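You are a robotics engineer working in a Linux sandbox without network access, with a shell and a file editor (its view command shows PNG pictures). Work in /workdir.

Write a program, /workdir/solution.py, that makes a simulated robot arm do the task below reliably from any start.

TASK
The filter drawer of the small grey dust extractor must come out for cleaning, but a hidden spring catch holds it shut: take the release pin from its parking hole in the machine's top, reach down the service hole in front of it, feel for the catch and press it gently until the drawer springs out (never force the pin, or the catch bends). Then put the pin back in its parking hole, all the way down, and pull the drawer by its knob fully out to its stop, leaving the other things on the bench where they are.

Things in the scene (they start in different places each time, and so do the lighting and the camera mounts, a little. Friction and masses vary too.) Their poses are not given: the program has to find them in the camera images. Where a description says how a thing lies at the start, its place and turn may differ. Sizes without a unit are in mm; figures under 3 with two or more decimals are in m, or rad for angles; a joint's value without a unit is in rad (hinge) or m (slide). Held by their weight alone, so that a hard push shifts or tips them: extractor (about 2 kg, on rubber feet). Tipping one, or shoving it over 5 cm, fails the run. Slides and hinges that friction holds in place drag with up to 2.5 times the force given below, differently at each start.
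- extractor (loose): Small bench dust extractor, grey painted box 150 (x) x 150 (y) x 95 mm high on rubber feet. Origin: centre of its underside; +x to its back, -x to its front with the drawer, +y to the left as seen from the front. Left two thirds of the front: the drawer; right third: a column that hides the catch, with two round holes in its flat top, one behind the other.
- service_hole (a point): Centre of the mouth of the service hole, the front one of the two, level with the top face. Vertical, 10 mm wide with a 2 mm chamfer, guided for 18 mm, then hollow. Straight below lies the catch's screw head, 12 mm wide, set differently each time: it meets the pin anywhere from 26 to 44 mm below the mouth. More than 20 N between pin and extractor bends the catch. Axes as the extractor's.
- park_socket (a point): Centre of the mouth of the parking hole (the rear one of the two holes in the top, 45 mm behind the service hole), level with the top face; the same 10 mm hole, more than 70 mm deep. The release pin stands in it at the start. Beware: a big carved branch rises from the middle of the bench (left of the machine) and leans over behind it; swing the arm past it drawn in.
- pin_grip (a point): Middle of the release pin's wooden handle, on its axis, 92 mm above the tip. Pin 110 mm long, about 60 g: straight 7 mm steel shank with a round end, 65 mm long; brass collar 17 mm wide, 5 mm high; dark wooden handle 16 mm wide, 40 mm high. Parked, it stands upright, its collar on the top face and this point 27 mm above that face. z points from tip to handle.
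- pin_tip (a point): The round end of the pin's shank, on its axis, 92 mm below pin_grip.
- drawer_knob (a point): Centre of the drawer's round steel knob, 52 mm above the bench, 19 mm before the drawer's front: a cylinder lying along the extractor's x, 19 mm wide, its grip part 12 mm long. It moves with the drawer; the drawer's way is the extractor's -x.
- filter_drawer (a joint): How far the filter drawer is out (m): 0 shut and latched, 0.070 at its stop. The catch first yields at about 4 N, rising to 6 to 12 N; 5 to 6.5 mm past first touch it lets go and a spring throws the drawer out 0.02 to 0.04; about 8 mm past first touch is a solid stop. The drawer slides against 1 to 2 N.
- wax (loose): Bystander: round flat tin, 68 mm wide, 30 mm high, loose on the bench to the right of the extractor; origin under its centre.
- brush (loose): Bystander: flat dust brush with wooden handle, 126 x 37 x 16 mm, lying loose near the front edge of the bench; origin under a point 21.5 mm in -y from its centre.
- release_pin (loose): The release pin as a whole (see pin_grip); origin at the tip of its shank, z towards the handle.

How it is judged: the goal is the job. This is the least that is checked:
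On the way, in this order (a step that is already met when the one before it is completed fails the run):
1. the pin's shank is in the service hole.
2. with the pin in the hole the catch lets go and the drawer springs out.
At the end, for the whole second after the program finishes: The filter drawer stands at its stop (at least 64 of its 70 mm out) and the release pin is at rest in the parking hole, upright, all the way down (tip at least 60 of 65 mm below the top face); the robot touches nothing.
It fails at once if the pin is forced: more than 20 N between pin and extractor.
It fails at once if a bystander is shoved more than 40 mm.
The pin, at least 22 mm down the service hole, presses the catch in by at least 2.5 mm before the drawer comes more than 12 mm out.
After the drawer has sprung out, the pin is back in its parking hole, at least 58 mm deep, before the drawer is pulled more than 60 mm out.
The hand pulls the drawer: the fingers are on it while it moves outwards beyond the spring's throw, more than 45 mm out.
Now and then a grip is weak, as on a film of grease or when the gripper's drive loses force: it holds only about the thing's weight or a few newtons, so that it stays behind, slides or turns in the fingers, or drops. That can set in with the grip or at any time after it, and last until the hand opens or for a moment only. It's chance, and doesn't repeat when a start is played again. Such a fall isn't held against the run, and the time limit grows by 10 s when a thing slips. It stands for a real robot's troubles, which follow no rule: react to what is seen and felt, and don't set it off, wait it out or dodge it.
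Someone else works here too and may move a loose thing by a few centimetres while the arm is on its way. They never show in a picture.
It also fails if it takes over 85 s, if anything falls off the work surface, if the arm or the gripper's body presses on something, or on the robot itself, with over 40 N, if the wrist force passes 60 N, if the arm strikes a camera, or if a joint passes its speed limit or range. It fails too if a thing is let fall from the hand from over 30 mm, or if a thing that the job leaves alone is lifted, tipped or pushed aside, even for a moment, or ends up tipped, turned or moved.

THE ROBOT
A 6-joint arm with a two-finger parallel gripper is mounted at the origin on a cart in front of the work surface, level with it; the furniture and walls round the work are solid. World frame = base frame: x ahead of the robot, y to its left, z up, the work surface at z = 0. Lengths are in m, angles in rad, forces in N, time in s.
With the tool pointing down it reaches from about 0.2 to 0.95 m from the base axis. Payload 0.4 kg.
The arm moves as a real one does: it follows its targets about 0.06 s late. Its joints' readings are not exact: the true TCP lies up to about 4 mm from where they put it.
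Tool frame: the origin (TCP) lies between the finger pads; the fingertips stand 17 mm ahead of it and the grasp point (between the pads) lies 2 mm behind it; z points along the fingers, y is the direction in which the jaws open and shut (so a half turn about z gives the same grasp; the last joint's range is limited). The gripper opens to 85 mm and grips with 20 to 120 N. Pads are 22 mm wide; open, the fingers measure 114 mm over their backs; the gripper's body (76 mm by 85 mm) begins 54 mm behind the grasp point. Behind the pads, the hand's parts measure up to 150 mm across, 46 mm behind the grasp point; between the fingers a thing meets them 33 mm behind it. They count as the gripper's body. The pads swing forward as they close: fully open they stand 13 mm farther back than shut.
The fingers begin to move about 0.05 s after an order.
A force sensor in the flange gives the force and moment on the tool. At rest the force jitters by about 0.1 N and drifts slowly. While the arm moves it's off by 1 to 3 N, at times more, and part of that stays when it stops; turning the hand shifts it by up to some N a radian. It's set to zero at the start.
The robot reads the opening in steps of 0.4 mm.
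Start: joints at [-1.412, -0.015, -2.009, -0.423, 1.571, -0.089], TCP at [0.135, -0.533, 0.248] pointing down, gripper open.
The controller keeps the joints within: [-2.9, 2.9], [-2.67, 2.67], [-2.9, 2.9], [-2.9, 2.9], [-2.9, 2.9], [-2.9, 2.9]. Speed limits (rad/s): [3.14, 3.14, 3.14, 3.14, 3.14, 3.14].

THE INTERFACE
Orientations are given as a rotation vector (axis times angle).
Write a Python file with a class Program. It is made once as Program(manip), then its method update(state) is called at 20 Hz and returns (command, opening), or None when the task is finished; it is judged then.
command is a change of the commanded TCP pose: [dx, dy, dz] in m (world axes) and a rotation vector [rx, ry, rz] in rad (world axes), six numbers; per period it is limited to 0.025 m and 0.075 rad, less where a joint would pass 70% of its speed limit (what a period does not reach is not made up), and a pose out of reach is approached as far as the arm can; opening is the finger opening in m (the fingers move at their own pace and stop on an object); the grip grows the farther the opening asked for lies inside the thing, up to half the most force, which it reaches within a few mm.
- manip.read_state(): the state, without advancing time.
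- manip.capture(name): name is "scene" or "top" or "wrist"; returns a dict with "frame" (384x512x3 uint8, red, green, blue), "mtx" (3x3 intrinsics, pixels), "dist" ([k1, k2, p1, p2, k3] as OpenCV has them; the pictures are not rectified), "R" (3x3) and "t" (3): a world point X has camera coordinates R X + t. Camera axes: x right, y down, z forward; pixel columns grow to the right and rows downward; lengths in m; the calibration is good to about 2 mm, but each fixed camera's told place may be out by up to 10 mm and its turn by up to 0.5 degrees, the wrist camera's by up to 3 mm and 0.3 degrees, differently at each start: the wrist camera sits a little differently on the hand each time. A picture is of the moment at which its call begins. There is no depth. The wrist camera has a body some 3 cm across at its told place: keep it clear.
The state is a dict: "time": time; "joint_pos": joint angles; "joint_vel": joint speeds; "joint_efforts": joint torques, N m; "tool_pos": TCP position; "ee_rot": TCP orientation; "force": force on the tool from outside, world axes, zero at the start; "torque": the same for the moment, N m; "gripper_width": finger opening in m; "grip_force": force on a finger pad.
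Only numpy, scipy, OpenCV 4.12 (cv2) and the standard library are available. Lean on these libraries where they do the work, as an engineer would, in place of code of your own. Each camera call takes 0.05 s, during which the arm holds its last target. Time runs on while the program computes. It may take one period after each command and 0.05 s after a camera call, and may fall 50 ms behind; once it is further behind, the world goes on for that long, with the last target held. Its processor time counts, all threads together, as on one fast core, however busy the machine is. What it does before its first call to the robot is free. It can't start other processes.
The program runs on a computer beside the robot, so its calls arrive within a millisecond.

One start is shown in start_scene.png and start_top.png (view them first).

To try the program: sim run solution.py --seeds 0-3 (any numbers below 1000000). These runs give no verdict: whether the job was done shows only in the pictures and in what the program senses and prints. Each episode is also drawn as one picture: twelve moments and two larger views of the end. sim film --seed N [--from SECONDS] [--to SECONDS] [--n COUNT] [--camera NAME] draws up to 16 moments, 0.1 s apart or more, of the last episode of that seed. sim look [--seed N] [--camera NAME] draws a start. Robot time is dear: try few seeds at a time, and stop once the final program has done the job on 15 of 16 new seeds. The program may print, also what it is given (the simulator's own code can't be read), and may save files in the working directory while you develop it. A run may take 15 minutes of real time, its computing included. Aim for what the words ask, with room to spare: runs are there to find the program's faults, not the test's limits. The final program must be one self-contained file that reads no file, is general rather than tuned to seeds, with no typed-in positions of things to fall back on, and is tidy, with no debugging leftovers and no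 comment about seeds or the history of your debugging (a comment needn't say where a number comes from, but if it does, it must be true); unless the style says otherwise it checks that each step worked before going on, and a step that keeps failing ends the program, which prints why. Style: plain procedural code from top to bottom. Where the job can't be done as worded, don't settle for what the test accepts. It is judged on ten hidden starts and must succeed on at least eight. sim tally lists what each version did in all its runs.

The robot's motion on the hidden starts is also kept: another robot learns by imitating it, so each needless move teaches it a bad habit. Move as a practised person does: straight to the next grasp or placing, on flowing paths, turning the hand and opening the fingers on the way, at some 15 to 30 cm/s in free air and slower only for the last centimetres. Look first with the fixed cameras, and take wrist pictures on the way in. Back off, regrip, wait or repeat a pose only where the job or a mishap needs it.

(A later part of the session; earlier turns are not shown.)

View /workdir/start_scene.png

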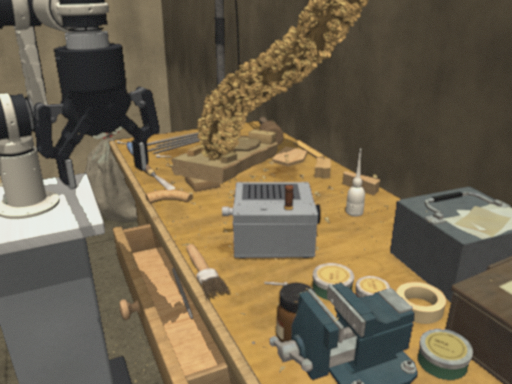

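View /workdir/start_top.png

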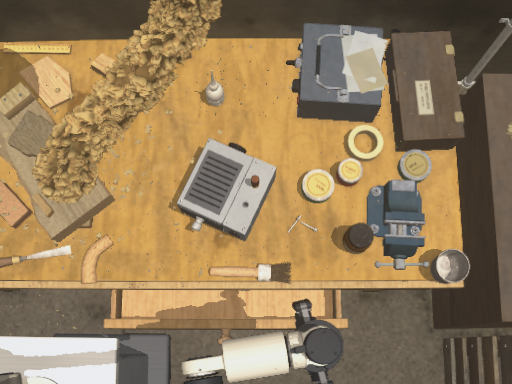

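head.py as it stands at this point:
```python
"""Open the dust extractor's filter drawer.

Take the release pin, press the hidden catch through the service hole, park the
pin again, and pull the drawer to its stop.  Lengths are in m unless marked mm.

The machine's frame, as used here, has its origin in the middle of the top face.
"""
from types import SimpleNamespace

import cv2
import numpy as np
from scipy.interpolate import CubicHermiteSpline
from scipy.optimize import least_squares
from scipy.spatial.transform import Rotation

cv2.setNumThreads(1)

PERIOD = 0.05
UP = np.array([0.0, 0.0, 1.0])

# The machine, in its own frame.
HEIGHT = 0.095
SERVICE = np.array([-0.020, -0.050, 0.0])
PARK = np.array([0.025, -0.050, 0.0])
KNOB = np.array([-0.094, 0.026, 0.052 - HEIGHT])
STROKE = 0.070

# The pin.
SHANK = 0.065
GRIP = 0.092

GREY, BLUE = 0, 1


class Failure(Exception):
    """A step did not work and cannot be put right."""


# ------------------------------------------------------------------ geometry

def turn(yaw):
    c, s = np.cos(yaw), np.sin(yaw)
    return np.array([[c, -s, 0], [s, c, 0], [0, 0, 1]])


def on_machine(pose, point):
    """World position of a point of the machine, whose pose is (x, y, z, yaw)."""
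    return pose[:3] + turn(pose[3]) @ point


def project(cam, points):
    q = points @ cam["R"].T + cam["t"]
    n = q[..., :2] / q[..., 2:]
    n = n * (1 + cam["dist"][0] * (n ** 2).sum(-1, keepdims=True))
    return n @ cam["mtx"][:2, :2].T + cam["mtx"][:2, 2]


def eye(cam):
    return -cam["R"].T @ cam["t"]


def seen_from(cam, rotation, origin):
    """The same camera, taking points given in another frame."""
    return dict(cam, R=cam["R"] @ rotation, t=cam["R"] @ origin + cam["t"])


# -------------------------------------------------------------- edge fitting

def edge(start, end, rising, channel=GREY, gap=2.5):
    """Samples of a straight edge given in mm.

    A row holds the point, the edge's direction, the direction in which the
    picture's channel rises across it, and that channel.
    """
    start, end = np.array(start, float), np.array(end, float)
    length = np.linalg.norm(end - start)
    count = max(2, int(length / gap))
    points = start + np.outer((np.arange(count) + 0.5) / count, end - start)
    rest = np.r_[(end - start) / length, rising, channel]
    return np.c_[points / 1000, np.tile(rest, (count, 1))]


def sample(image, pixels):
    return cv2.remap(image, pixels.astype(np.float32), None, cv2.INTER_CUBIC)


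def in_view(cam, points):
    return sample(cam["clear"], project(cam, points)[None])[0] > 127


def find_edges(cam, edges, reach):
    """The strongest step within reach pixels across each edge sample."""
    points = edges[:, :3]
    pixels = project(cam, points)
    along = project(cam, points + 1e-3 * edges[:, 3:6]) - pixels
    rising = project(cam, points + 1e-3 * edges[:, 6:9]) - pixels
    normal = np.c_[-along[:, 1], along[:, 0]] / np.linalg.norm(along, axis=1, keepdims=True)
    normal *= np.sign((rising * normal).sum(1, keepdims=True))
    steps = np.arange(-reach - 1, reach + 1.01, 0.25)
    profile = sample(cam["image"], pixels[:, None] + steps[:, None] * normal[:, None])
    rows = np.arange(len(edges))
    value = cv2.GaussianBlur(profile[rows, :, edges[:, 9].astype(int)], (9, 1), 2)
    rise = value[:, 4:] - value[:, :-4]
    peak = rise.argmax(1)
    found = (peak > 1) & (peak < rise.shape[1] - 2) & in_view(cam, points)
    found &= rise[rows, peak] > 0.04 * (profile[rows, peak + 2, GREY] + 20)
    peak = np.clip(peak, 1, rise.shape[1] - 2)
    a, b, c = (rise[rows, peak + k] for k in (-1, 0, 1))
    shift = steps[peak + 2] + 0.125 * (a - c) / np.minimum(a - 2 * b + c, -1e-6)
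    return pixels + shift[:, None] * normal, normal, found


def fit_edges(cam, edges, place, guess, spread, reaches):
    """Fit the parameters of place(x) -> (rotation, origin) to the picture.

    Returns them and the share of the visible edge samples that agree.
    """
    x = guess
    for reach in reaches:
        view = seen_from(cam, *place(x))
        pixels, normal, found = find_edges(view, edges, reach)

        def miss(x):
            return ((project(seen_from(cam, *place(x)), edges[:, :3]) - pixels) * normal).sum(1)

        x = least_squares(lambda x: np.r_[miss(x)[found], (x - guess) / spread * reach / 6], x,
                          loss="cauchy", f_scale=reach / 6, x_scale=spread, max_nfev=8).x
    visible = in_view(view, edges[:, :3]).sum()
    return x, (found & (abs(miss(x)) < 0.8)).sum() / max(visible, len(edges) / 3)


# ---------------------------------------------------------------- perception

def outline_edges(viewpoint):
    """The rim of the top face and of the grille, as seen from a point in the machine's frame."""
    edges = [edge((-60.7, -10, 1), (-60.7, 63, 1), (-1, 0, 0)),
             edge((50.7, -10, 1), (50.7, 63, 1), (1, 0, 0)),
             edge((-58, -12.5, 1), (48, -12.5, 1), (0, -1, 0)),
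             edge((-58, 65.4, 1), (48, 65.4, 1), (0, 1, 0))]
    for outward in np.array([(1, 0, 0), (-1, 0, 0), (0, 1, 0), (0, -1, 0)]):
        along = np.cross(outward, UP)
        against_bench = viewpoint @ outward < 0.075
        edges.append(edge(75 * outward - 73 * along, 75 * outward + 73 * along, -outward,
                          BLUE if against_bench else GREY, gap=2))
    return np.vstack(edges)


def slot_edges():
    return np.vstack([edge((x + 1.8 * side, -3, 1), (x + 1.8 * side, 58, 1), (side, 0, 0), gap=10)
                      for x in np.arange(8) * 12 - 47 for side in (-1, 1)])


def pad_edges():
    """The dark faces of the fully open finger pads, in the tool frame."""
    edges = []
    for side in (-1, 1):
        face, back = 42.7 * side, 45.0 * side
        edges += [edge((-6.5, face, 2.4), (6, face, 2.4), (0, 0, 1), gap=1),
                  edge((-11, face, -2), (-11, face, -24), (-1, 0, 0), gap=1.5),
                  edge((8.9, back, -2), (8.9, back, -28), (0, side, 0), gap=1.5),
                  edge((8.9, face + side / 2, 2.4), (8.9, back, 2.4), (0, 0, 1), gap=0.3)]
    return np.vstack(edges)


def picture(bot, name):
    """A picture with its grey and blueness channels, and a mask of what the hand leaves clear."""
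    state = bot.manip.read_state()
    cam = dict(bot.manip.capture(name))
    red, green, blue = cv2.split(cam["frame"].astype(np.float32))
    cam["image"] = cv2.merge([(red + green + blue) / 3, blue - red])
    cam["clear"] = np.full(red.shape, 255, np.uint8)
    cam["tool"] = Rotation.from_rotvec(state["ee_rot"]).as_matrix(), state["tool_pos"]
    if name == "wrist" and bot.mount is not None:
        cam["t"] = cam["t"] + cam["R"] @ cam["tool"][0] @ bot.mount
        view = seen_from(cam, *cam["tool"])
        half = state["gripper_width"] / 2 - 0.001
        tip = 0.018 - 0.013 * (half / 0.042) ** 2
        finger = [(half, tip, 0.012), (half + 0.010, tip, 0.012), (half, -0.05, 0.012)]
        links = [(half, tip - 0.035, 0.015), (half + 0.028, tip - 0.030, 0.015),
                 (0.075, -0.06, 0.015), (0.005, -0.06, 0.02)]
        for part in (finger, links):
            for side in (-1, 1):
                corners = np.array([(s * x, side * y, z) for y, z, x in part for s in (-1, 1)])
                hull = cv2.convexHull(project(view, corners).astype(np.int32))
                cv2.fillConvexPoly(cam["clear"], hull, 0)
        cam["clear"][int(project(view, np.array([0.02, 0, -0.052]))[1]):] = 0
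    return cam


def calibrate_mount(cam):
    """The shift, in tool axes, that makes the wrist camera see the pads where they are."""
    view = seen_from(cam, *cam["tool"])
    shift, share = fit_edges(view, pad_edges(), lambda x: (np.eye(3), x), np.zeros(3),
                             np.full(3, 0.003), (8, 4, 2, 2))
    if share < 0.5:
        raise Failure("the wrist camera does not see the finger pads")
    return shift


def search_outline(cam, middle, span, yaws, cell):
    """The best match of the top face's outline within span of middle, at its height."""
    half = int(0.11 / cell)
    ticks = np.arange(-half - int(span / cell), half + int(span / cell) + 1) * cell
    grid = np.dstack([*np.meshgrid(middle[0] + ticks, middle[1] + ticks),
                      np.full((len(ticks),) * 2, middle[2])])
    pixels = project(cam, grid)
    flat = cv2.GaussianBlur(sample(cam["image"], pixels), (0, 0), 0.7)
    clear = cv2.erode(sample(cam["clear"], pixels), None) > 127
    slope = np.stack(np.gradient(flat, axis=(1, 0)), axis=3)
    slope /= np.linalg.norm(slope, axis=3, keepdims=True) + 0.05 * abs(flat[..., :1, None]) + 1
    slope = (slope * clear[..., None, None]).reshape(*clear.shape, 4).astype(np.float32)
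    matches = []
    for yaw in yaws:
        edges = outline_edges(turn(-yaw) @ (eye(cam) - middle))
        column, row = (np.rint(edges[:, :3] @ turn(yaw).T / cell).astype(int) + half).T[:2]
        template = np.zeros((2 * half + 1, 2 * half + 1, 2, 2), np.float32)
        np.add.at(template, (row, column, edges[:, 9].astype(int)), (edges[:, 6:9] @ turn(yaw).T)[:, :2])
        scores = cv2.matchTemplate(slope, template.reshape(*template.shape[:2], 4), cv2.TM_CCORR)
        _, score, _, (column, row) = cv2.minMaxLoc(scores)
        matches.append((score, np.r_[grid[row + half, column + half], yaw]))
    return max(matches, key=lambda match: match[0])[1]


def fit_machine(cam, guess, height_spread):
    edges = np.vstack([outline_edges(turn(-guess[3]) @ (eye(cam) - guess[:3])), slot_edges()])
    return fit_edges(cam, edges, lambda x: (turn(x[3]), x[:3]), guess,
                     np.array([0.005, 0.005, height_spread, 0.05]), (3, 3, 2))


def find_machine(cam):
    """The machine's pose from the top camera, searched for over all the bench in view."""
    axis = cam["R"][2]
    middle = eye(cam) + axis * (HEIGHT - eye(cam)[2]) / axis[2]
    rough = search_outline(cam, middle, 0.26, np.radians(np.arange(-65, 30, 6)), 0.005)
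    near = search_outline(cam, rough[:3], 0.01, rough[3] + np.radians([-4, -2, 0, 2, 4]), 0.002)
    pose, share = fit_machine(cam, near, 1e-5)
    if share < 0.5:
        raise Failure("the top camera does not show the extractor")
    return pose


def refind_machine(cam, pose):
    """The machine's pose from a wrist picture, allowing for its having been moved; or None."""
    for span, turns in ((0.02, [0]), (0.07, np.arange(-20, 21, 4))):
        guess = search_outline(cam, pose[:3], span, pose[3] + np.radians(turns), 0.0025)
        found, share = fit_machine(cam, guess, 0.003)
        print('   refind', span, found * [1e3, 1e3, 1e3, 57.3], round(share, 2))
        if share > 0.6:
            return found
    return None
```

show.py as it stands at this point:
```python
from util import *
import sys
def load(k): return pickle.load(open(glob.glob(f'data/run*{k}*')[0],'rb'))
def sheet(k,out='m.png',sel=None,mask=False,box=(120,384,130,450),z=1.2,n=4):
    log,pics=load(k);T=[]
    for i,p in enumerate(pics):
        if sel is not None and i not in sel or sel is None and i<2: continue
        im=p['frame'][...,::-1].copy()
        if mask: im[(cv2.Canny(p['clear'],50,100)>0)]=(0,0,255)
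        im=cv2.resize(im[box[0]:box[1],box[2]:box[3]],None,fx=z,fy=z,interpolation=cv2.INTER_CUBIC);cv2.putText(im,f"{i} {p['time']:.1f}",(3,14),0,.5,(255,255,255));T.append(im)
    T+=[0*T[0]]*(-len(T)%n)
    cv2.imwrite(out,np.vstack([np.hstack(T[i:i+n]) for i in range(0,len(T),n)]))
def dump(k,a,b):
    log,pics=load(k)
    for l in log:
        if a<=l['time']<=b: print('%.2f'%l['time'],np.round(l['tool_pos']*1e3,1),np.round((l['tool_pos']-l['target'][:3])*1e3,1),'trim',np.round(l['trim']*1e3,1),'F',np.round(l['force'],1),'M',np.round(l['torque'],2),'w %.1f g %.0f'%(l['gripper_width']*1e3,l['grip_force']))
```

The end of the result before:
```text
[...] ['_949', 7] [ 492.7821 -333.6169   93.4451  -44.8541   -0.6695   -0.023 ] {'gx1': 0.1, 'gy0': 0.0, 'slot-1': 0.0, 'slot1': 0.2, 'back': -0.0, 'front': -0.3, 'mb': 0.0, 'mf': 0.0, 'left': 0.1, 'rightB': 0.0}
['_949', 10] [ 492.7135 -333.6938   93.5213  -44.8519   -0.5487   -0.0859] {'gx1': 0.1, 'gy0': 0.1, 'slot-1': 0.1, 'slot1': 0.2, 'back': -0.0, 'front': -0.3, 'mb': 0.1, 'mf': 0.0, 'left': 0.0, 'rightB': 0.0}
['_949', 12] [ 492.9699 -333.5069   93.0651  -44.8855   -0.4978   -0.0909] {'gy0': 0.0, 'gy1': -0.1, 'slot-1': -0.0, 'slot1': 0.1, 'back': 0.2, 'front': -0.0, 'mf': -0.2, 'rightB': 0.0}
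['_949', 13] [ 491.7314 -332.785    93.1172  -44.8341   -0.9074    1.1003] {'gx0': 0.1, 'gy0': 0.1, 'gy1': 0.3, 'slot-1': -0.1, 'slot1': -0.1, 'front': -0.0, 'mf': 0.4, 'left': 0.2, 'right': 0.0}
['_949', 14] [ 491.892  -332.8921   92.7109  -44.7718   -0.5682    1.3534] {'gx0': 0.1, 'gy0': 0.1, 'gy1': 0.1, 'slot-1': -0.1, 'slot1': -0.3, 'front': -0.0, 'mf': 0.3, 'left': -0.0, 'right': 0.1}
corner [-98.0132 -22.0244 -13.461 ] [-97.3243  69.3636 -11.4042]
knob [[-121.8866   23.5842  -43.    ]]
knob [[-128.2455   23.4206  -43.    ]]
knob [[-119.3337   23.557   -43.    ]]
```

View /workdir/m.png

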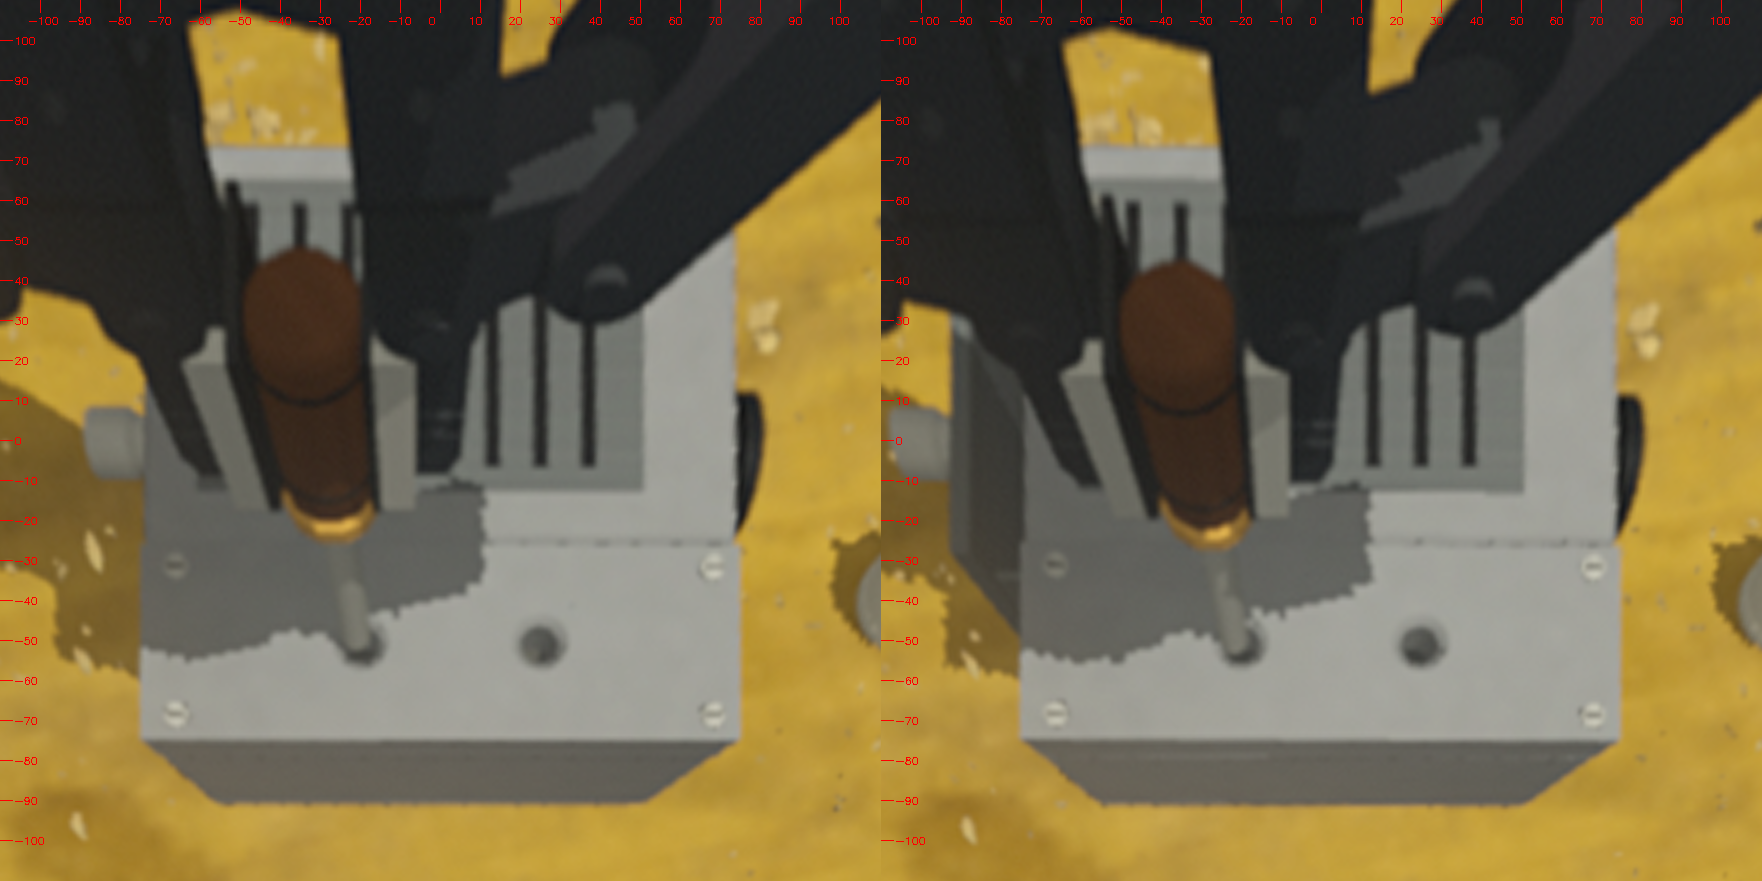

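```bash
cd /workdir; cat > solution.py <<'E'
"""Open the dust extractor's filter drawer.

Take the release pin, press the hidden catch through the service hole, park the
pin again and pull the drawer to its stop.

Lengths are in m unless marked mm.  The machine's frame has the extractor's axes
and its origin in the middle of the top face; its pose is (x, y, z, yaw).
"""
from types import SimpleNamespace

import cv2
import numpy as np
from scipy.interpolate import BPoly
from scipy.optimize import least_squares
from scipy.spatial.transform import Rotation

cv2.setNumThreads(1)

PERIOD = 0.05
UP = np.array([0.0, 0.0, 1.0])
TRIES = 5

# The machine, in its own frame.
HEIGHT = 0.095
SERVICE = np.array([-0.020, -0.050, 0.0])
PARK = np.array([0.025, -0.050, 0.0])
KNOB = np.array([-0.094, 0.0236, 0.052 - HEIGHT])
STROKE = 0.070
SPRUNG = 0.010                  # a drawer this far out is off its catch
CATCH_DEPTHS = 0.026, 0.044

# The pin and how it is held.
SHANK = 0.065
GRIP = 0.092                    # from the tip up to the TCP
CLEARANCE = 0.005               # of the tip over the top face, while carried
ACROSS = -np.pi / 2             # hand's yaw at the pin: jaws along the line of the holes
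LEVER = 0.24                    # from the force sensor down to the shank
OPEN = 0.048

GREY, BLUE = 0, 1               # picture channels


class Failure(Exception):
    """A step did not work and cannot be put right."""


class Slipped(Exception):
    """The pin is no longer firmly where it was gripped."""


# ------------------------------------------------------------------ geometry

def turn(yaw):
    c, s = np.cos(yaw), np.sin(yaw)
    return np.array([[c, -s, 0], [s, c, 0], [0, 0, 1]])


def on_machine(bot, point):
    return bot.pose[:3] + turn(bot.pose[3]) @ point


def project(cam, points):
    q = points @ cam["R"].T + cam["t"]
    n = q[..., :2] / q[..., 2:]
    n = n * (1 + cam["dist"][0] * (n ** 2).sum(-1, keepdims=True))
    return n @ cam["mtx"][:2, :2].T + cam["mtx"][:2, 2]


def eye(cam):
    return -cam["R"].T @ cam["t"]


def seen_from(cam, rotation, origin):
    """The same camera, taking points given in another frame."""
    return dict(cam, R=cam["R"] @ rotation, t=cam["R"] @ origin + cam["t"])


def machine_frame(pose):
    return turn(pose[3]), pose[:3]


# -------------------------------------------------------------- edge fitting

def edge(start, end, rising, channel=GREY, gap=2.5):
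    """Samples of a straight edge given in mm.

    A row holds the point, the edge's direction, the direction in which the
    picture's channel rises across it, and that channel.
    """
    start, end = np.array(start, float), np.array(end, float)
    length = np.linalg.norm(end - start)
    count = max(2, int(length / gap))
    points = start + np.outer((np.arange(count) + 0.5) / count, end - start)
    rest = np.r_[(end - start) / length, rising, channel]
    return np.c_[points / 1000, np.tile(rest, (count, 1))]


def sample(image, pixels):
    return cv2.remap(image, pixels.astype(np.float32), None, cv2.INTER_CUBIC)


def in_view(cam, points):
    return sample(cam["clear"], project(cam, points)) > 127


def find_edges(cam, edges, reach):
    """The strongest step within reach pixels across each edge sample."""
    points = edges[:, :3]
    pixels = project(cam, points)
    along = project(cam, points + 1e-3 * edges[:, 3:6]) - pixels
    rising = project(cam, points + 1e-3 * edges[:, 6:9]) - pixels
    normal = np.c_[-along[:, 1], along[:, 0]] / np.linalg.norm(along, axis=1, keepdims=True)
    normal *= np.sign((rising * normal).sum(1, keepdims=True))
    steps = np.arange(-reach - 1, reach + 1.01, 0.25)
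    profile = sample(cam["image"], pixels[:, None] + steps[:, None] * normal[:, None])
    rows = np.arange(len(edges))
    value = cv2.GaussianBlur(profile[rows, :, edges[:, 9].astype(int)], (9, 1), 2)
    rise = value[:, 4:] - value[:, :-4]
    peak = rise.argmax(1)
    found = (peak > 1) & (peak < rise.shape[1] - 2) & in_view(cam, points[None])[0]
    found &= rise[rows, peak] > 0.04 * (profile[rows, peak + 2, GREY] + 20)
    peak = np.clip(peak, 1, rise.shape[1] - 2)
    a, b, c = (rise[rows, peak + k] for k in (-1, 0, 1))
    shift = steps[peak + 2] + 0.125 * (a - c) / np.minimum(a - 2 * b + c, -1e-6)
    return pixels + shift[:, None] * normal, normal, found


def fit_edges(cam, edges, frame, guess, spread, reaches):
    """Fit the parameters x of frame(x) -> (rotation, origin) to the picture.

    Returns them and the share of the visible edge samples that agree.
    """
    x = guess
    for reach in reaches:
        view = seen_from(cam, *frame(x))
        pixels, normal, found = find_edges(view, edges, reach)

        def miss(x):
            return ((project(seen_from(cam, *frame(x)), edges[:, :3]) - pixels) * normal).sum(1)

        x = least_squares(lambda x: np.r_[miss(x)[found], (x - guess) / spread * reach / 6], x,
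                          loss="cauchy", f_scale=reach / 6, x_scale=spread, max_nfev=8).x
    visible = in_view(view, edges[None, :, :3]).sum()
    return x, (found & (abs(miss(x)) < 0.8)).sum() / max(visible, len(edges) / 3)


# ---------------------------------------------------------------- perception

def outline_edges(viewpoint):
    """The rims of the grille and of the box, as seen from a point in the machine's frame."""
    edges = [edge((-60.8, -10, 0.7), (-60.8, 62, 0.7), (-1, 0, 0)),
             edge((50.5, -10, 0.7), (50.5, 62, 0.7), (1, 0, 0)),
             edge((-58, -13, 0.7), (48, -13, 0.7), (0, -1, 0)),
             edge((-58, 64.5, 0.7), (48, 64.5, 0.7), (0, 1, 0))]
    rims = [((75, -73), (75, -27), (1, 0)), ((74.3, -23), (74.3, 71), (1, 0)),
            ((-75, -73), (-75, -27), (-1, 0)), ((-74.1, -23), (-74.1, 71), (-1, 0)),
            ((-72, 74), (72, 74), (0, 1)), ((-72, -75), (72, -75), (0, -1))]
    for start, end, outward in rims:
        inward = (-outward[0], -outward[1], 0)
        if viewpoint[:2] @ outward < 0.075:
            edges.append(edge((*start, 0), (*end, 0), inward, BLUE, gap=2))
        else:
            edges.append(edge((*start, 0), (*end, 0), inward, GREY, gap=3))
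            edges.append(edge((*start, -84.3), (*end, -84.3), inward, BLUE, gap=3))
    return np.vstack(edges)


def slot_edges():
    return np.vstack([edge((x + 1.8 * side, -3, 0.7), (x + 1.8 * side, 58, 0.7), (side, 0, 0), gap=10)
                      for x in np.arange(8) * 12 - 47 for side in (-1, 1)])


def pad_edges():
    """The dark faces of the fully open finger pads, in the tool frame."""
    edges = []
    for side in (-1, 1):
        face, back = 42.7 * side, 45.0 * side
        edges += [edge((-6.5, face, 2.4), (6, face, 2.4), (0, 0, 1), gap=1),
                  edge((-11, face, -2), (-11, face, -24), (-1, 0, 0), gap=1.5),
                  edge((8.9, back, -2), (8.9, back, -28), (0, side, 0), gap=1.5),
                  edge((8.9, face + side / 2, 2.4), (8.9, back, 2.4), (0, 0, 1), gap=0.3)]
    return np.vstack(edges)


def mask_hand(cam, width):
    """Black out the fingers, their links and the palm in the wrist picture's mask."""
    view = seen_from(cam, *cam["tool"])
    half = width / 2
    tip = 0.017 - 0.013 * (half / 0.042) ** 2
    pad = [(0.011, half, tip), (0.011, half + 0.009, tip), (0.011, half, tip - 0.05)]
    links = [(0.009, half + 0.004, tip - 0.040), (0.009, half + 0.026, tip - 0.036),
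             (0.012, 0.075, -0.065), (0.012, 0.008 + half / 2, -0.065)]
    for part in (pad, links):
        for side in (-1, 1):
            corners = np.array([(s * x, side * y, z) for x, y, z in part for s in (-1, 1)])
            hull = cv2.convexHull(np.rint(project(view, corners)).astype(np.int32))
            cv2.fillConvexPoly(cam["clear"], hull, 0)
    cam["clear"][int(project(view, np.array([0.0, 0.0, -0.045]))[1]):] = 0


def picture(bot, name="wrist"):
    """A picture with its grey and blueness channels and a mask of what is in clear view."""
    state = bot.manip.read_state()
    cam = dict(bot.manip.capture(name))
    red, green, blue = cv2.split(cam["frame"].astype(np.float32))
    cam["image"] = cv2.merge([(red + green + blue) / 3, blue - red])
    cam["clear"] = np.full(red.shape, 255, np.uint8)
    cam["tool"] = Rotation.from_rotvec(state["ee_rot"]).as_matrix(), np.array(state["tool_pos"])
    if name == "wrist" and bot.mount is not None:
        cam["t"] = cam["t"] + cam["R"] @ cam["tool"][0] @ bot.mount
        mask_hand(cam, state["gripper_width"])
    return cam


def calibrate_mount(cam):
    """The shift, in tool axes, that makes the wrist camera see the pads where they are."""
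    shift, share = fit_edges(seen_from(cam, *cam["tool"]), pad_edges(), lambda x: (np.eye(3), x),
                             np.zeros(3), np.full(3, 0.003), (8, 4, 2, 2))
    if share < 0.4:
        raise Failure("the wrist camera does not show the finger pads")
    return shift


def search_outline(cam, middle, span, yaws, cell):
    """The pose that best matches the machine's outline, within span of middle and at its height."""
    half, reach = int(0.12 / cell), int(span / cell)
    ticks = np.arange(-half - reach, half + reach + 1) * cell
    grid = np.dstack([*np.meshgrid(middle[0] + ticks, middle[1] + ticks),
                      np.full((len(ticks),) * 2, middle[2])])
    pixels = project(cam, grid)
    flat = cv2.GaussianBlur(sample(cam["image"], pixels), (0, 0), 0.8)
    clear = cv2.erode(sample(cam["clear"], pixels), None) > 127
    slope = np.stack(np.gradient(flat, axis=(1, 0)), axis=3)
    slope /= np.linalg.norm(slope, axis=3, keepdims=True) + 0.05 * abs(flat[..., :1, None]) + 1
    windows = np.lib.stride_tricks.sliding_window_view(
        slope * clear[..., None, None], (2 * reach + 1,) * 2, axis=(0, 1))
    viewpoint = eye(cam) - middle
    matches = []
    for yaw in yaws:
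        edges = outline_edges(turn(-yaw) @ viewpoint)
        rays = edges[:, :3] @ turn(yaw).T - viewpoint
        points = viewpoint - rays * viewpoint[2] / rays[:, 2:]
        columns, rows = np.clip(np.rint(points[:, :2] / cell).astype(int) + half, 0, 2 * half).T
        rising = (edges[:, 6:9] @ turn(yaw).T)[:, :2].astype(np.float32)
        scores = np.tensordot(rising, windows[rows, columns, edges[:, 9].astype(int)], 2)
        _, score, _, (column, row) = cv2.minMaxLoc(scores)
        matches.append((score, np.r_[grid[row + half, column + half], yaw]))
    return max(matches, key=lambda match: match[0])[1]


def fit_machine(cam, guess, height_spread=0.003):
    edges = np.vstack([outline_edges(turn(-guess[3]) @ (eye(cam) - guess[:3])), slot_edges()])
    return fit_edges(cam, edges, machine_frame, guess,
                     np.array([0.005, 0.005, height_spread, 0.05]), (4, 3, 2))


def find_machine(cam):
    """The machine's pose from the top camera, searched for round the middle of its view."""
    axis = cam["R"][2]
    middle = eye(cam) + axis * (HEIGHT - eye(cam)[2]) / axis[2]
    rough = search_outline(cam, middle, 0.26, np.radians(np.arange(-65, 30, 6)), 0.006)
    near = search_outline(cam, rough[:3], 0.012, rough[3] + np.radians([-4, -2, 0, 2, 4]), 0.002)
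    pose, share = fit_machine(cam, near, height_spread=1e-5)
    if share < 0.5:
        raise Failure("the top camera does not show the extractor")
    return pose


def refind_machine(bot, cam):
    """Update the machine's pose, which someone may have changed, from a wrist picture.

    Returns how far its parking hole moved, or infinity if it was not recognised.
    """
    fits = []
    for turns in ([0], np.arange(-24, 25, 4)):
        guess = search_outline(cam, bot.pose[:3], 0.07, bot.pose[3] + np.radians(turns), 0.003)
        fits.append(fit_machine(cam, guess))
        if len(fits) == 1 and np.linalg.norm(guess - bot.pose) > 0.005:
            fits.append(fit_machine(cam, bot.pose))
        pose, share = max(fits, key=lambda fit: fit[1])
        if share > 0.68:
            break
    if share < 0.5:
        return np.inf
    before, bot.pose = on_machine(bot, PARK), pose
    return np.linalg.norm(on_machine(bot, PARK) - before)


def warmth(cam, points):
    """About 1 on the bench and on the pin's brass and wood, about 0 on grey things."""
    values = sample(cam["image"], project(cam, points))
    return np.clip(-values[..., BLUE] / (abs(values[..., GREY]) + 10), 0, 0.8)


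def first_rise(profile, width):
    """The index at which the profile rises most, comparing width samples on either side, and by how much."""
    rise = np.correlate(profile, np.r_[-np.ones(width), np.ones(width)] / width)
    return rise.argmax() + width, rise.max()


def tip_height(cam, axis, lowest, highest):
    """The height of the tip of a pin upright on the given axis, from its collar; None if none is there."""
    towards = (eye(cam) - axis) * (1, 1, 0)
    towards /= np.linalg.norm(towards)
    heights = np.arange(lowest + SHANK - 0.012, highest + SHANK + 0.012, 0.00025)
    rim = axis * (1, 1, 0) + 0.0085 * towards + np.outer([-0.002, 0, 0.002], np.cross(towards, UP))
    index, rise = first_rise(warmth(cam, rim[:, None] + heights[:, None] * UP).mean(0), 48)
    return heights[index] - SHANK if rise > 0.2 else None


def drawer_travel(bot, cam):
    """How far the drawer is out, from where the top of its front gives way to the bench."""
    view = seen_from(cam, *machine_frame(bot.pose))
    travels = np.arange(-0.010, STROKE + 0.015, 0.0005)
    x, y = np.meshgrid(-0.075 - travels, np.r_[-19:9:2, 40:67:2] / 1000)
    points = np.dstack([x, y, np.full(x.shape, -0.0125)])
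    clear = in_view(view, points)
    profile = (warmth(view, points) * clear).sum(0) / np.maximum(clear.sum(0), 1)
    index, rise = first_rise(profile, 8)
    return travels[index] if rise > 0.15 else None


# -------------------------------------------------------------------- motion

def step(bot, target):
    """One period: go to target, while the hand turns smoothly towards bot.heading."""
    left = bot.heading - bot.yaw
    wanted = np.sign(left) * min(1.45, np.sqrt(7 * abs(left)), abs(left) / PERIOD)
    bot.spin = np.clip(wanted, bot.spin - 0.3, bot.spin + 0.3)
    bot.yaw += bot.spin * PERIOD
    shift = target - bot.target
    bot.target, bot.velocity = target, shift / PERIOD
    yield np.r_[shift, 0, 0, bot.spin * PERIOD], bot.opening


def hold(bot, periods):
    for _ in range(periods):
        yield from step(bot, bot.target)


def halt(bot):
    """Stop where the hand really is, taking the load off whatever it has met."""
    yield from step(bot, np.array(bot.state["tool_pos"]))
    bot.velocity = np.zeros(3)


def move(bot, goal, speed, leave=np.zeros(3), stop=None, at_least=0.0):
    """Flow from the present motion to goal, passing it with the velocity leave.

    Returns True if stop() ended the move early.
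    """
    distance = np.linalg.norm(goal - bot.target)
    count = max(2, round(max(distance / speed, np.sqrt(distance / 0.3), at_least) / PERIOD))
    ends = [[bot.target, bot.velocity, np.zeros(3)], [goal, leave, np.zeros(3)]]
    for target in BPoly.from_derivatives([0, count * PERIOD], ends)(np.arange(1, count + 1) * PERIOD):
        if stop and stop():
            yield from halt(bot)
            return True
        yield from step(bot, target)
    return False


def load(state):
    """The load on the tool.  Its sideways part comes from the moment, which is the steadier reading."""
    return np.array([-state["torque"][1] / LEVER, state["torque"][0] / LEVER, state["force"][2]])


def tare(bot):
    bot.zero = np.median([load(state) for state in bot.recent], axis=0)


def felt(bot):
    return load(bot.state) - bot.zero


def close_fingers(bot, width):
    """Grip a thing of the given width.  Returns True once it is firmly held."""
    bot.opening = width - 0.008
    for _ in range(14):
        yield from hold(bot, 1)
        if gripping(bot, width):
            return True
    return False


def gripping(bot, width):
    return abs(bot.state["gripper_width"] - width) < 0.004 and bot.state["grip_force"] > 20


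def open_fingers(bot, opening):
    bot.opening = opening
    yield from hold(bot, 3)


# ------------------------------------------------------------ handling the pin

def pin_weak(bot):
    return not gripping(bot, 0.016)


def pin_between_fingers(bot):
    return 0.012 < bot.state["gripper_width"] < 0.020


def depth(bot):
    """How far below the top face the tip of the held pin is."""
    return bot.pose[2] + bot.reach - bot.state["tool_pos"][2]


def over(bot, hole, tip_depth):
    """The TCP position that puts the held pin's tip at that depth in a hole."""
    return on_machine(bot, hole + (0, bot.aside, bot.reach - tip_depth))


def seen_reach(bot, cam):
    """How far below the TCP the held pin's tip appears to be, or None."""
    rotation, origin = cam["tool"]
    axis = origin + rotation @ (bot.aside, 0, GRIP - SHANK)
    tip = tip_height(cam, axis, origin[2] - GRIP - 0.035, origin[2] - GRIP + 0.025)
    return None if tip is None else origin[2] - tip


def check_pin(bot, cam):
    reach = seen_reach(bot, cam)
    if pin_weak(bot) or reach is None or abs(reach - bot.seen) > 0.003:
        raise Slipped


def standing_depth(bot, cam, hole):
    """How deep the pin stands in a hole, or None if it is not there."""
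    tip = tip_height(cam, on_machine(bot, hole), bot.pose[2] - SHANK - 0.012, bot.pose[2] - 0.012)
    return None if tip is None else bot.pose[2] - tip


def reach_for_pin(bot):
    """Swing over to the parked pin, correcting the aim with wrist pictures on the way in."""
    bot.opening, bot.heading = OPEN, bot.pose[3] + ACROSS
    yield from move(bot, on_machine(bot, PARK + (-0.025, -0.015, 0.112)), 0.24,
                    leave=turn(bot.pose[3]) @ (0.08, 0.05, -0.06))
    refind_machine(bot, picture(bot))
    for _ in range(TRIES):
        bot.heading = bot.pose[3] + ACROSS
        yield from move(bot, on_machine(bot, PARK + 0.075 * UP), 0.11, leave=-0.06 * UP)
        cam = picture(bot)
        if refind_machine(bot, cam) < 0.005:
            break
    else:
        raise Failure("the wrist camera finds no steady place for the extractor")
    if standing_depth(bot, cam, PARK) is None:
        raise Failure("the pin is not in its parking hole")
    bot.heading = bot.pose[3] + ACROSS


def grip_pin(bot, tip_depth):
    """Grip the pin, which stands tip_depth deep in bot.hole."""
    bot.reach, bot.aside, bot.opening = GRIP, 0.0, 0.032
    tare(bot)
    if (yield from move(bot, over(bot, bot.hole, tip_depth), 0.075, stop=lambda: felt(bot)[2] > 6)):
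        raise Slipped
    held = yield from close_fingers(bot, 0.016)
    cam = picture(bot)
    offset = turn(-bot.pose[3]) @ (cam["tool"][1] - on_machine(bot, bot.hole))
    bot.aside, bot.reach = offset[1], offset[2] + tip_depth
    bot.doubt = 0.0 if bot.hole is PARK else 0.006      # a free pin can lean in the service hole
    bot.seen = seen_reach(bot, cam)
    if not held or bot.seen is None:
        raise Slipped
    tare(bot)


def lift_pin(bot, stop=None):
    top = over(bot, bot.hole, -CLEARANCE - bot.doubt)
    return (yield from move(bot, np.r_[bot.target[:2], top[2]], 0.09, stop=stop))


def carry_pin(bot, hole):
    """Draw the pin out of its hole and bring it, just clear of the top face, over the other."""
    if (yield from lift_pin(bot, stop=lambda: pin_weak(bot))):
        raise Slipped
    cam = picture(bot)
    check_pin(bot, cam)
    refind_machine(bot, cam)
    tare(bot)
    goal = over(bot, hole, -CLEARANCE - bot.doubt)
    if (yield from move(bot, goal, 0.07, stop=lambda: pin_weak(bot) or np.hypot(*felt(bot)[:2]) > 2.5)):
        bot.hole = min((PARK, SERVICE), key=lambda h: np.linalg.norm(over(bot, h, 0) - bot.target))
        yield from move(bot, np.r_[over(bot, bot.hole, 0)[:2], goal[2]], 0.04)
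        raise Slipped
    bot.hole = hole
    check_pin(bot, picture(bot))
    tare(bot)


def sink(bot, speed):
    """One period of lowering the pin, giving way to the side of the hole."""
    push = felt(bot)[:2]
    give = np.clip(push - np.clip(push, -0.6, 0.6), -4, 4) * 0.00008
    yield from step(bot, bot.target + np.r_[give, -speed * PERIOD])


def lower_pin(bot, firm):
    """Lower the pin until it meets something or is as deep as bot.hole can take it.

    It goes slowly at the mouth and near the bottom.  With firm, a weak grip ends the move.
    """
    first, last = (SHANK, SHANK) if bot.hole is PARK else CATCH_DEPTHS
    depths = [0.002 + bot.doubt, 0.010 + bot.doubt, first - 0.016, first - 0.005 - bot.doubt]
    speeds = [0.018, 0.06, 0.06, 0.02] if firm and not bot.doubt else [0.02] * 4
    while felt(bot)[2] < 2.8 and depth(bot) < last + 0.002 + bot.doubt:
        if not pin_between_fingers(bot) or (firm and pin_weak(bot)):
            break
        yield from sink(bot, np.interp(depth(bot), np.sort(depths), speeds))


def insert_pin(bot, firm=True):
    """Put the pin down bot.hole.  If it lands beside the mouth, look again and try a little to the side."""
    for nudge in (0.0, 0.003, -0.003, None):
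        yield from lower_pin(bot, firm)
        if firm and pin_weak(bot):
            raise Slipped
        if not pin_between_fingers(bot) or (firm and depth(bot) > 0.020):
            return
        yield from halt(bot)
        cam = picture(bot)
        if firm:
            check_pin(bot, cam)
        if cam["tool"][1][2] - (seen_reach(bot, cam) or bot.reach) < bot.pose[2] - 0.014:
            return
        if nudge is None:
            raise Failure("the pin does not go into the hole")
        yield from lift_pin(bot)
        refind_machine(bot, picture(bot))
        yield from move(bot, over(bot, bot.hole + (0, nudge, 0), -CLEARANCE - bot.doubt), 0.05)
        tare(bot)


def press_catch(bot):
    """Feel for the catch and press it, a little further each time, until the drawer is seen out."""
    yield from insert_pin(bot)
    touch, stroke = depth(bot), 0.0058
    while stroke < 0.010 and depth(bot) < CATCH_DEPTHS[1] + 0.010 + bot.doubt:
        if pin_weak(bot):
            raise Slipped
        if felt(bot)[2] < 1.5:
            touch = depth(bot)
        if depth(bot) < touch + stroke and felt(bot)[2] < 14:
            yield from sink(bot, 0.010)
            continue
        yield from hold(bot, 2)
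        cam = picture(bot)
        bot.travel = drawer_travel(bot, cam) or 0.0
        check_pin(bot, cam)
        if bot.travel > SPRUNG:
            print(f"Catch felt {touch * 1000:.1f} mm down and released with {felt(bot)[2]:.1f} N; "
                  f"the drawer sprang {bot.travel * 1000:.0f} mm.")
            return
        stroke += 0.001
    check_pin(bot, picture(bot))
    raise Failure("the catch does not let go")


def ease_off(bot):
    """Raise the hand until the pin no longer presses on anything."""
    for _ in range(12):
        if felt(bot)[2] < 2:
            return
        yield from step(bot, bot.target + 0.001 * UP)


def park_pin(bot):
    """Seat the pin in the parking hole and let go of it."""
    yield from insert_pin(bot)
    yield from halt(bot)
    check_pin(bot, picture(bot))
    if depth(bot) < SHANK - 0.022:
        raise Failure("the pin jams in the parking hole")
    yield from open_fingers(bot, OPEN)


def stand_pin(bot):
    """After a slip, leave the pin standing in a hole with the fingers open.  Returns its depth."""
    if pin_between_fingers(bot):
        bot.reach = seen_reach(bot, picture(bot)) or bot.reach
        yield from insert_pin(bot, firm=False)
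        yield from ease_off(bot)
    if not pin_between_fingers(bot):
        bot.opening = OPEN
        top = on_machine(bot, bot.hole + 0.115 * UP)
        yield from move(bot, np.r_[bot.target[:2], top[2]], 0.1, at_least=0.4)
        refind_machine(bot, picture(bot))
    cam = picture(bot)
    bot.travel = drawer_travel(bot, cam) or bot.travel
    for hole in (bot.hole, SERVICE if bot.hole is PARK else PARK):
        tip_depth = standing_depth(bot, cam, hole)
        if tip_depth is not None:
            break
    else:
        raise Failure("the pin has fallen and stands in neither hole")
    bot.hole = hole
    if pin_between_fingers(bot):
        yield from open_fingers(bot, 0.032)
    elif np.linalg.norm(bot.target - on_machine(bot, hole + 0.115 * UP)) > 0.004:
        yield from move(bot, on_machine(bot, hole + 0.115 * UP), 0.1)
    return SHANK if hole is PARK else np.clip(tip_depth, *CATCH_DEPTHS)


def release_drawer(bot):
    """Take the pin, spring the catch with it and park it again, gripping afresh after any slip."""
    bot.hole, bot.travel, tip_depth = PARK, 0.0, SHANK
    for _ in range(TRIES):
        try:
            yield from grip_pin(bot, tip_depth)
            if bot.travel < SPRUNG:
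                if bot.hole is PARK:
                    yield from carry_pin(bot, SERVICE)
                yield from press_catch(bot)
            yield from carry_pin(bot, PARK)
            yield from park_pin(bot)
            return
        except Slipped:
            print(f"The pin slipped at {bot.state['time']:.1f} s.")
            tip_depth = yield from stand_pin(bot)
            if bot.travel > SPRUNG and bot.hole is PARK:
                return
    raise Failure("the pin keeps slipping")


# ---------------------------------------------------------------- the drawer

def at_knob(bot, travel, above=0.0):
    """The TCP position for gripping the knob, a little outward and high to keep off the drawer's front."""
    return on_machine(bot, KNOB + (-travel - 0.002, 0, 0.005 + above))


def look_at_drawer(bot):
    cam = picture(bot)
    refind_machine(bot, cam)
    bot.heading, bot.travel = bot.pose[3], drawer_travel(bot, cam)
    if bot.travel is None:
        raise Failure("the wrist camera does not show the drawer")


def reach_for_knob(bot):
    """Rise off the parked pin and swing down in front of the machine, turning the hand on the way."""
    bot.opening, bot.heading = OPEN, bot.pose[3]
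    clear = on_machine(bot, PARK + 0.072 * UP)
    if bot.target[2] < clear[2]:
        yield from move(bot, clear, 0.11, leave=turn(bot.pose[3]) @ (-0.03, 0.015, 0.10))
    parked = standing_depth(bot, picture(bot), PARK)
    if parked is None or parked < SHANK - 0.010:
        raise Failure("the pin is not all the way down its parking hole")
    print(f"The pin is parked, seen {parked * 1000:.0f} mm deep.")
    yield from move(bot, at_knob(bot, bot.travel, 0.075), 0.17,
                    leave=turn(bot.pose[3]) @ (-0.01, 0, -0.10))
    look_at_drawer(bot)


def draw_knob(bot):
    """Pull the gripped knob until the stop is felt, the stroke is used up or the grip fails."""
    outward = -turn(bot.pose[3])[:, 0]
    tare(bot)
    if (yield from move(bot, at_knob(bot, max(bot.travel, STROKE - 0.005)), 0.07, leave=0.018 * outward,
                        stop=lambda: not gripping(bot, 0.019) or felt(bot) @ outward < -14)):
        return
    tare(bot)
    while (at_knob(bot, STROKE + 0.006) - bot.target) @ outward > 0:
        if not gripping(bot, 0.019) or felt(bot) @ outward < -2.5:
            break
        yield from step(bot, bot.target + 0.018 * PERIOD * outward)
    yield from halt(bot)


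def pull_drawer(bot):
    for _ in range(TRIES):
        tare(bot)
        bot.opening = 0.036
        blocked = yield from move(bot, at_knob(bot, bot.travel), 0.10, stop=lambda: felt(bot)[2] > 8)
        if not blocked and (yield from close_fingers(bot, 0.019)):
            yield from draw_knob(bot)
        yield from open_fingers(bot, OPEN)
        yield from move(bot, bot.target + 0.055 * UP, 0.11)
        look_at_drawer(bot)
        print(f"The drawer is seen {bot.travel * 1000:.1f} mm out.")
        if bot.travel > STROKE - 0.0035:
            return
        yield from move(bot, at_knob(bot, bot.travel, 0.045), 0.10, leave=-0.04 * UP)
    raise Failure("the drawer does not come out to its stop")


# -------------------------------------------------------------------- the job

def job(bot):
    x_axis = Rotation.from_rotvec(bot.state["ee_rot"]).as_matrix()[:, 0]
    bot.yaw, bot.spin = np.arctan2(x_axis[1], x_axis[0]), 0.0
    bot.target, bot.velocity = np.array(bot.state["tool_pos"]), np.zeros(3)
    try:
        bot.pose = find_machine(picture(bot, "top"))
        bot.mount = calibrate_mount(picture(bot))
        yield from reach_for_pin(bot)
        yield from release_drawer(bot)
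        yield from reach_for_knob(bot)
        yield from pull_drawer(bot)
        print("Done.")
    except Failure as failure:
        print(f"Stopped at {bot.state['time']:.1f} s: {failure}.")


class Program:
    def __init__(self, manip):
        self.bot = SimpleNamespace(manip=manip, mount=None, recent=[])
        self.commands = job(self.bot)

    def update(self, state):
        self.bot.state = state
        self.bot.recent = self.bot.recent[-2:] + [state]
        return next(self.commands, None)
E
cat > off.py <<'E'
from show import *
import solution as S, time, sys
from types import SimpleNamespace as NS
def prep(c):
    c=dict(c);r,g,b=cv2.split(c['frame'].astype('f4'));c['image']=cv2.merge([(r+g+b)/3,b-r]);c['clear']=np.full(r.shape,255,np.uint8)
    if c['name']=='wrist': S.mask_hand(c,c['width'])
    return c
if __name__=='__main__':
  rng=np.random.default_rng(0)
  for k,x0 in (('_875',[.4984,-.3182,.0935,-.2165]),('_949',[.4925,-.3339,.093,-.448])):
    log,pics=load(k);t=time.time();print(S.find_machine(prep(pics[0])),time.time()-t)
    for i,p in enumerate(pics):
        if i<2 or p['name']!='wrist':continue
        c=prep(p);pics[i]['clear']=c['clear'];b=NS(pose=np.array(x0),aside=0.);t=time.time();m=S.refind_machine(b,c);t=time.time()-t
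        truth=b.pose.copy();bad=0;t2=time.time()
        for j in range(10):
            b2=NS(pose=truth+np.r_[rng.uniform(-.04,.04,2),0,rng.uniform(-.2,.2)*(j%2)]);S.refind_machine(b2,c);bad+=np.linalg.norm(b2.pose-truth)>.003
        f=lambda v:None if v is None else round(float(v)*1e3,1)
        print(i,f(m),'share %.2f t %.3f'%(S.fit_machine(c,b.pose)[1],t),'bad',bad,'%.2f'%((time.time()-t2)/10),'reach',f(S.seen_reach(b,c)),'park',f(S.standing_depth(b,c,S.PARK)),'serv',f(S.standing_depth(b,c,S.SERVICE)),'drawer',f(S.drawer_travel(b,c)))
    pickle.dump((log,pics),open(glob.glob(f'data/run*{k}*')[0],'wb'))
  sheet('_875',mask=True,sel=[2,3,4,5,6,8,12,13])
E
python3 off.py
```

View /workdir/m.png

```text
[ 0.4912 -0.3065  0.095  -0.2135] 1.5158076286315918
2 0.2 share 0.89 t 0.040 bad 0 0.14 reach None park 63.7 serv None drawer 3.5
3 0.2 share 0.88 t 0.045 bad 0 0.19 reach 95.0 park 64.0 serv None drawer 6.5
4 0.4 share 0.89 t 0.063 bad 1 0.15 reach 91.7 park 64.2 serv None drawer 8.5
5 0.4 share 0.83 t 0.037 bad 0 0.11 reach 92.0 park 64.7 serv None drawer 8.5
6 0.1 share 0.76 t 0.038 bad 0 0.09 reach 92.7 park None serv None drawer 6.0
7 0.2 share 0.78 t 0.042 bad 0 0.08 reach 92.7 park None serv None drawer 3.0
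8 0.2 share 0.75 t 0.059 bad 0 0.09 reach 92.7 park None serv 42.2 drawer 21.5
10 1.5 share 0.68 t 0.212 bad 0 0.27 reach 92.7 park None serv None drawer 23.0
11 1.4 share 0.69 t 0.063 bad 0 0.15 reach 92.7 park None serv None drawer 23.0
12 1.4 share 0.82 t 0.068 bad 1 0.19 reach 127.0 park 64.2 serv None drawer 23.0
13 2.4 share 0.98 t 0.059 bad 1 0.11 reach 117.0 park None serv 13.0 drawer 23.0
14 2.2 share 0.95 t 0.039 bad 0 0.17 reach 88.7 park None serv 34.0 drawer 23.0
17 2.2 share 0.95 t 0.074 bad 2 0.15 reach 86.5 park None serv 34.2 drawer 23.0
[ 0.4995 -0.3343  0.095  -0.4532] 1.41847825050354
2 0.6 share 0.82 t 0.037 bad 2 0.14 reach None park 63.2 serv None drawer 4.0
3 0.5 share 0.74 t 0.035 bad 0 0.12 reach None park 63.2 serv None drawer 6.5
4 0.2 share 0.62 t 0.207 bad 4 0.25 reach 87.7 park 62.7 serv None drawer 8.5
5 0.2 share 0.55 t 0.236 bad 3 0.28 reach 87.7 park 62.0 serv None drawer 9.0
6 0.8 share 0.69 t 0.040 bad 3 0.20 reach None park 63.0 serv None drawer 6.0
7 0.6 share 0.72 t 0.038 bad 1 0.12 reach None park 63.2 serv None drawer 3.5
8 0.2 share 0.59 t 0.196 bad 3 0.24 reach None park 62.7 serv None drawer 5.5
10 0.7 share 0.72 t 0.040 bad 0 0.07 reach None park 63.0 serv None drawer 3.5
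11 0.8 share 0.70 t 0.041 bad 2 0.12 reach None park 63.2 serv None drawer 6.0
12 0.5 share 0.72 t 0.057 bad 3 0.14 reach 127.0 park 63.5 serv None drawer 7.0
13 1.5 share 0.98 t 0.047 bad 0 0.07 reach None park None serv 14.5 drawer 2.0
14 1.2 share 0.96 t 0.039 bad 0 0.07 reach None park None serv None drawer 2.5
17 1.2 share 0.96 t 0.040 bad 0 0.06 reach None park None serv None drawer 2.5
```

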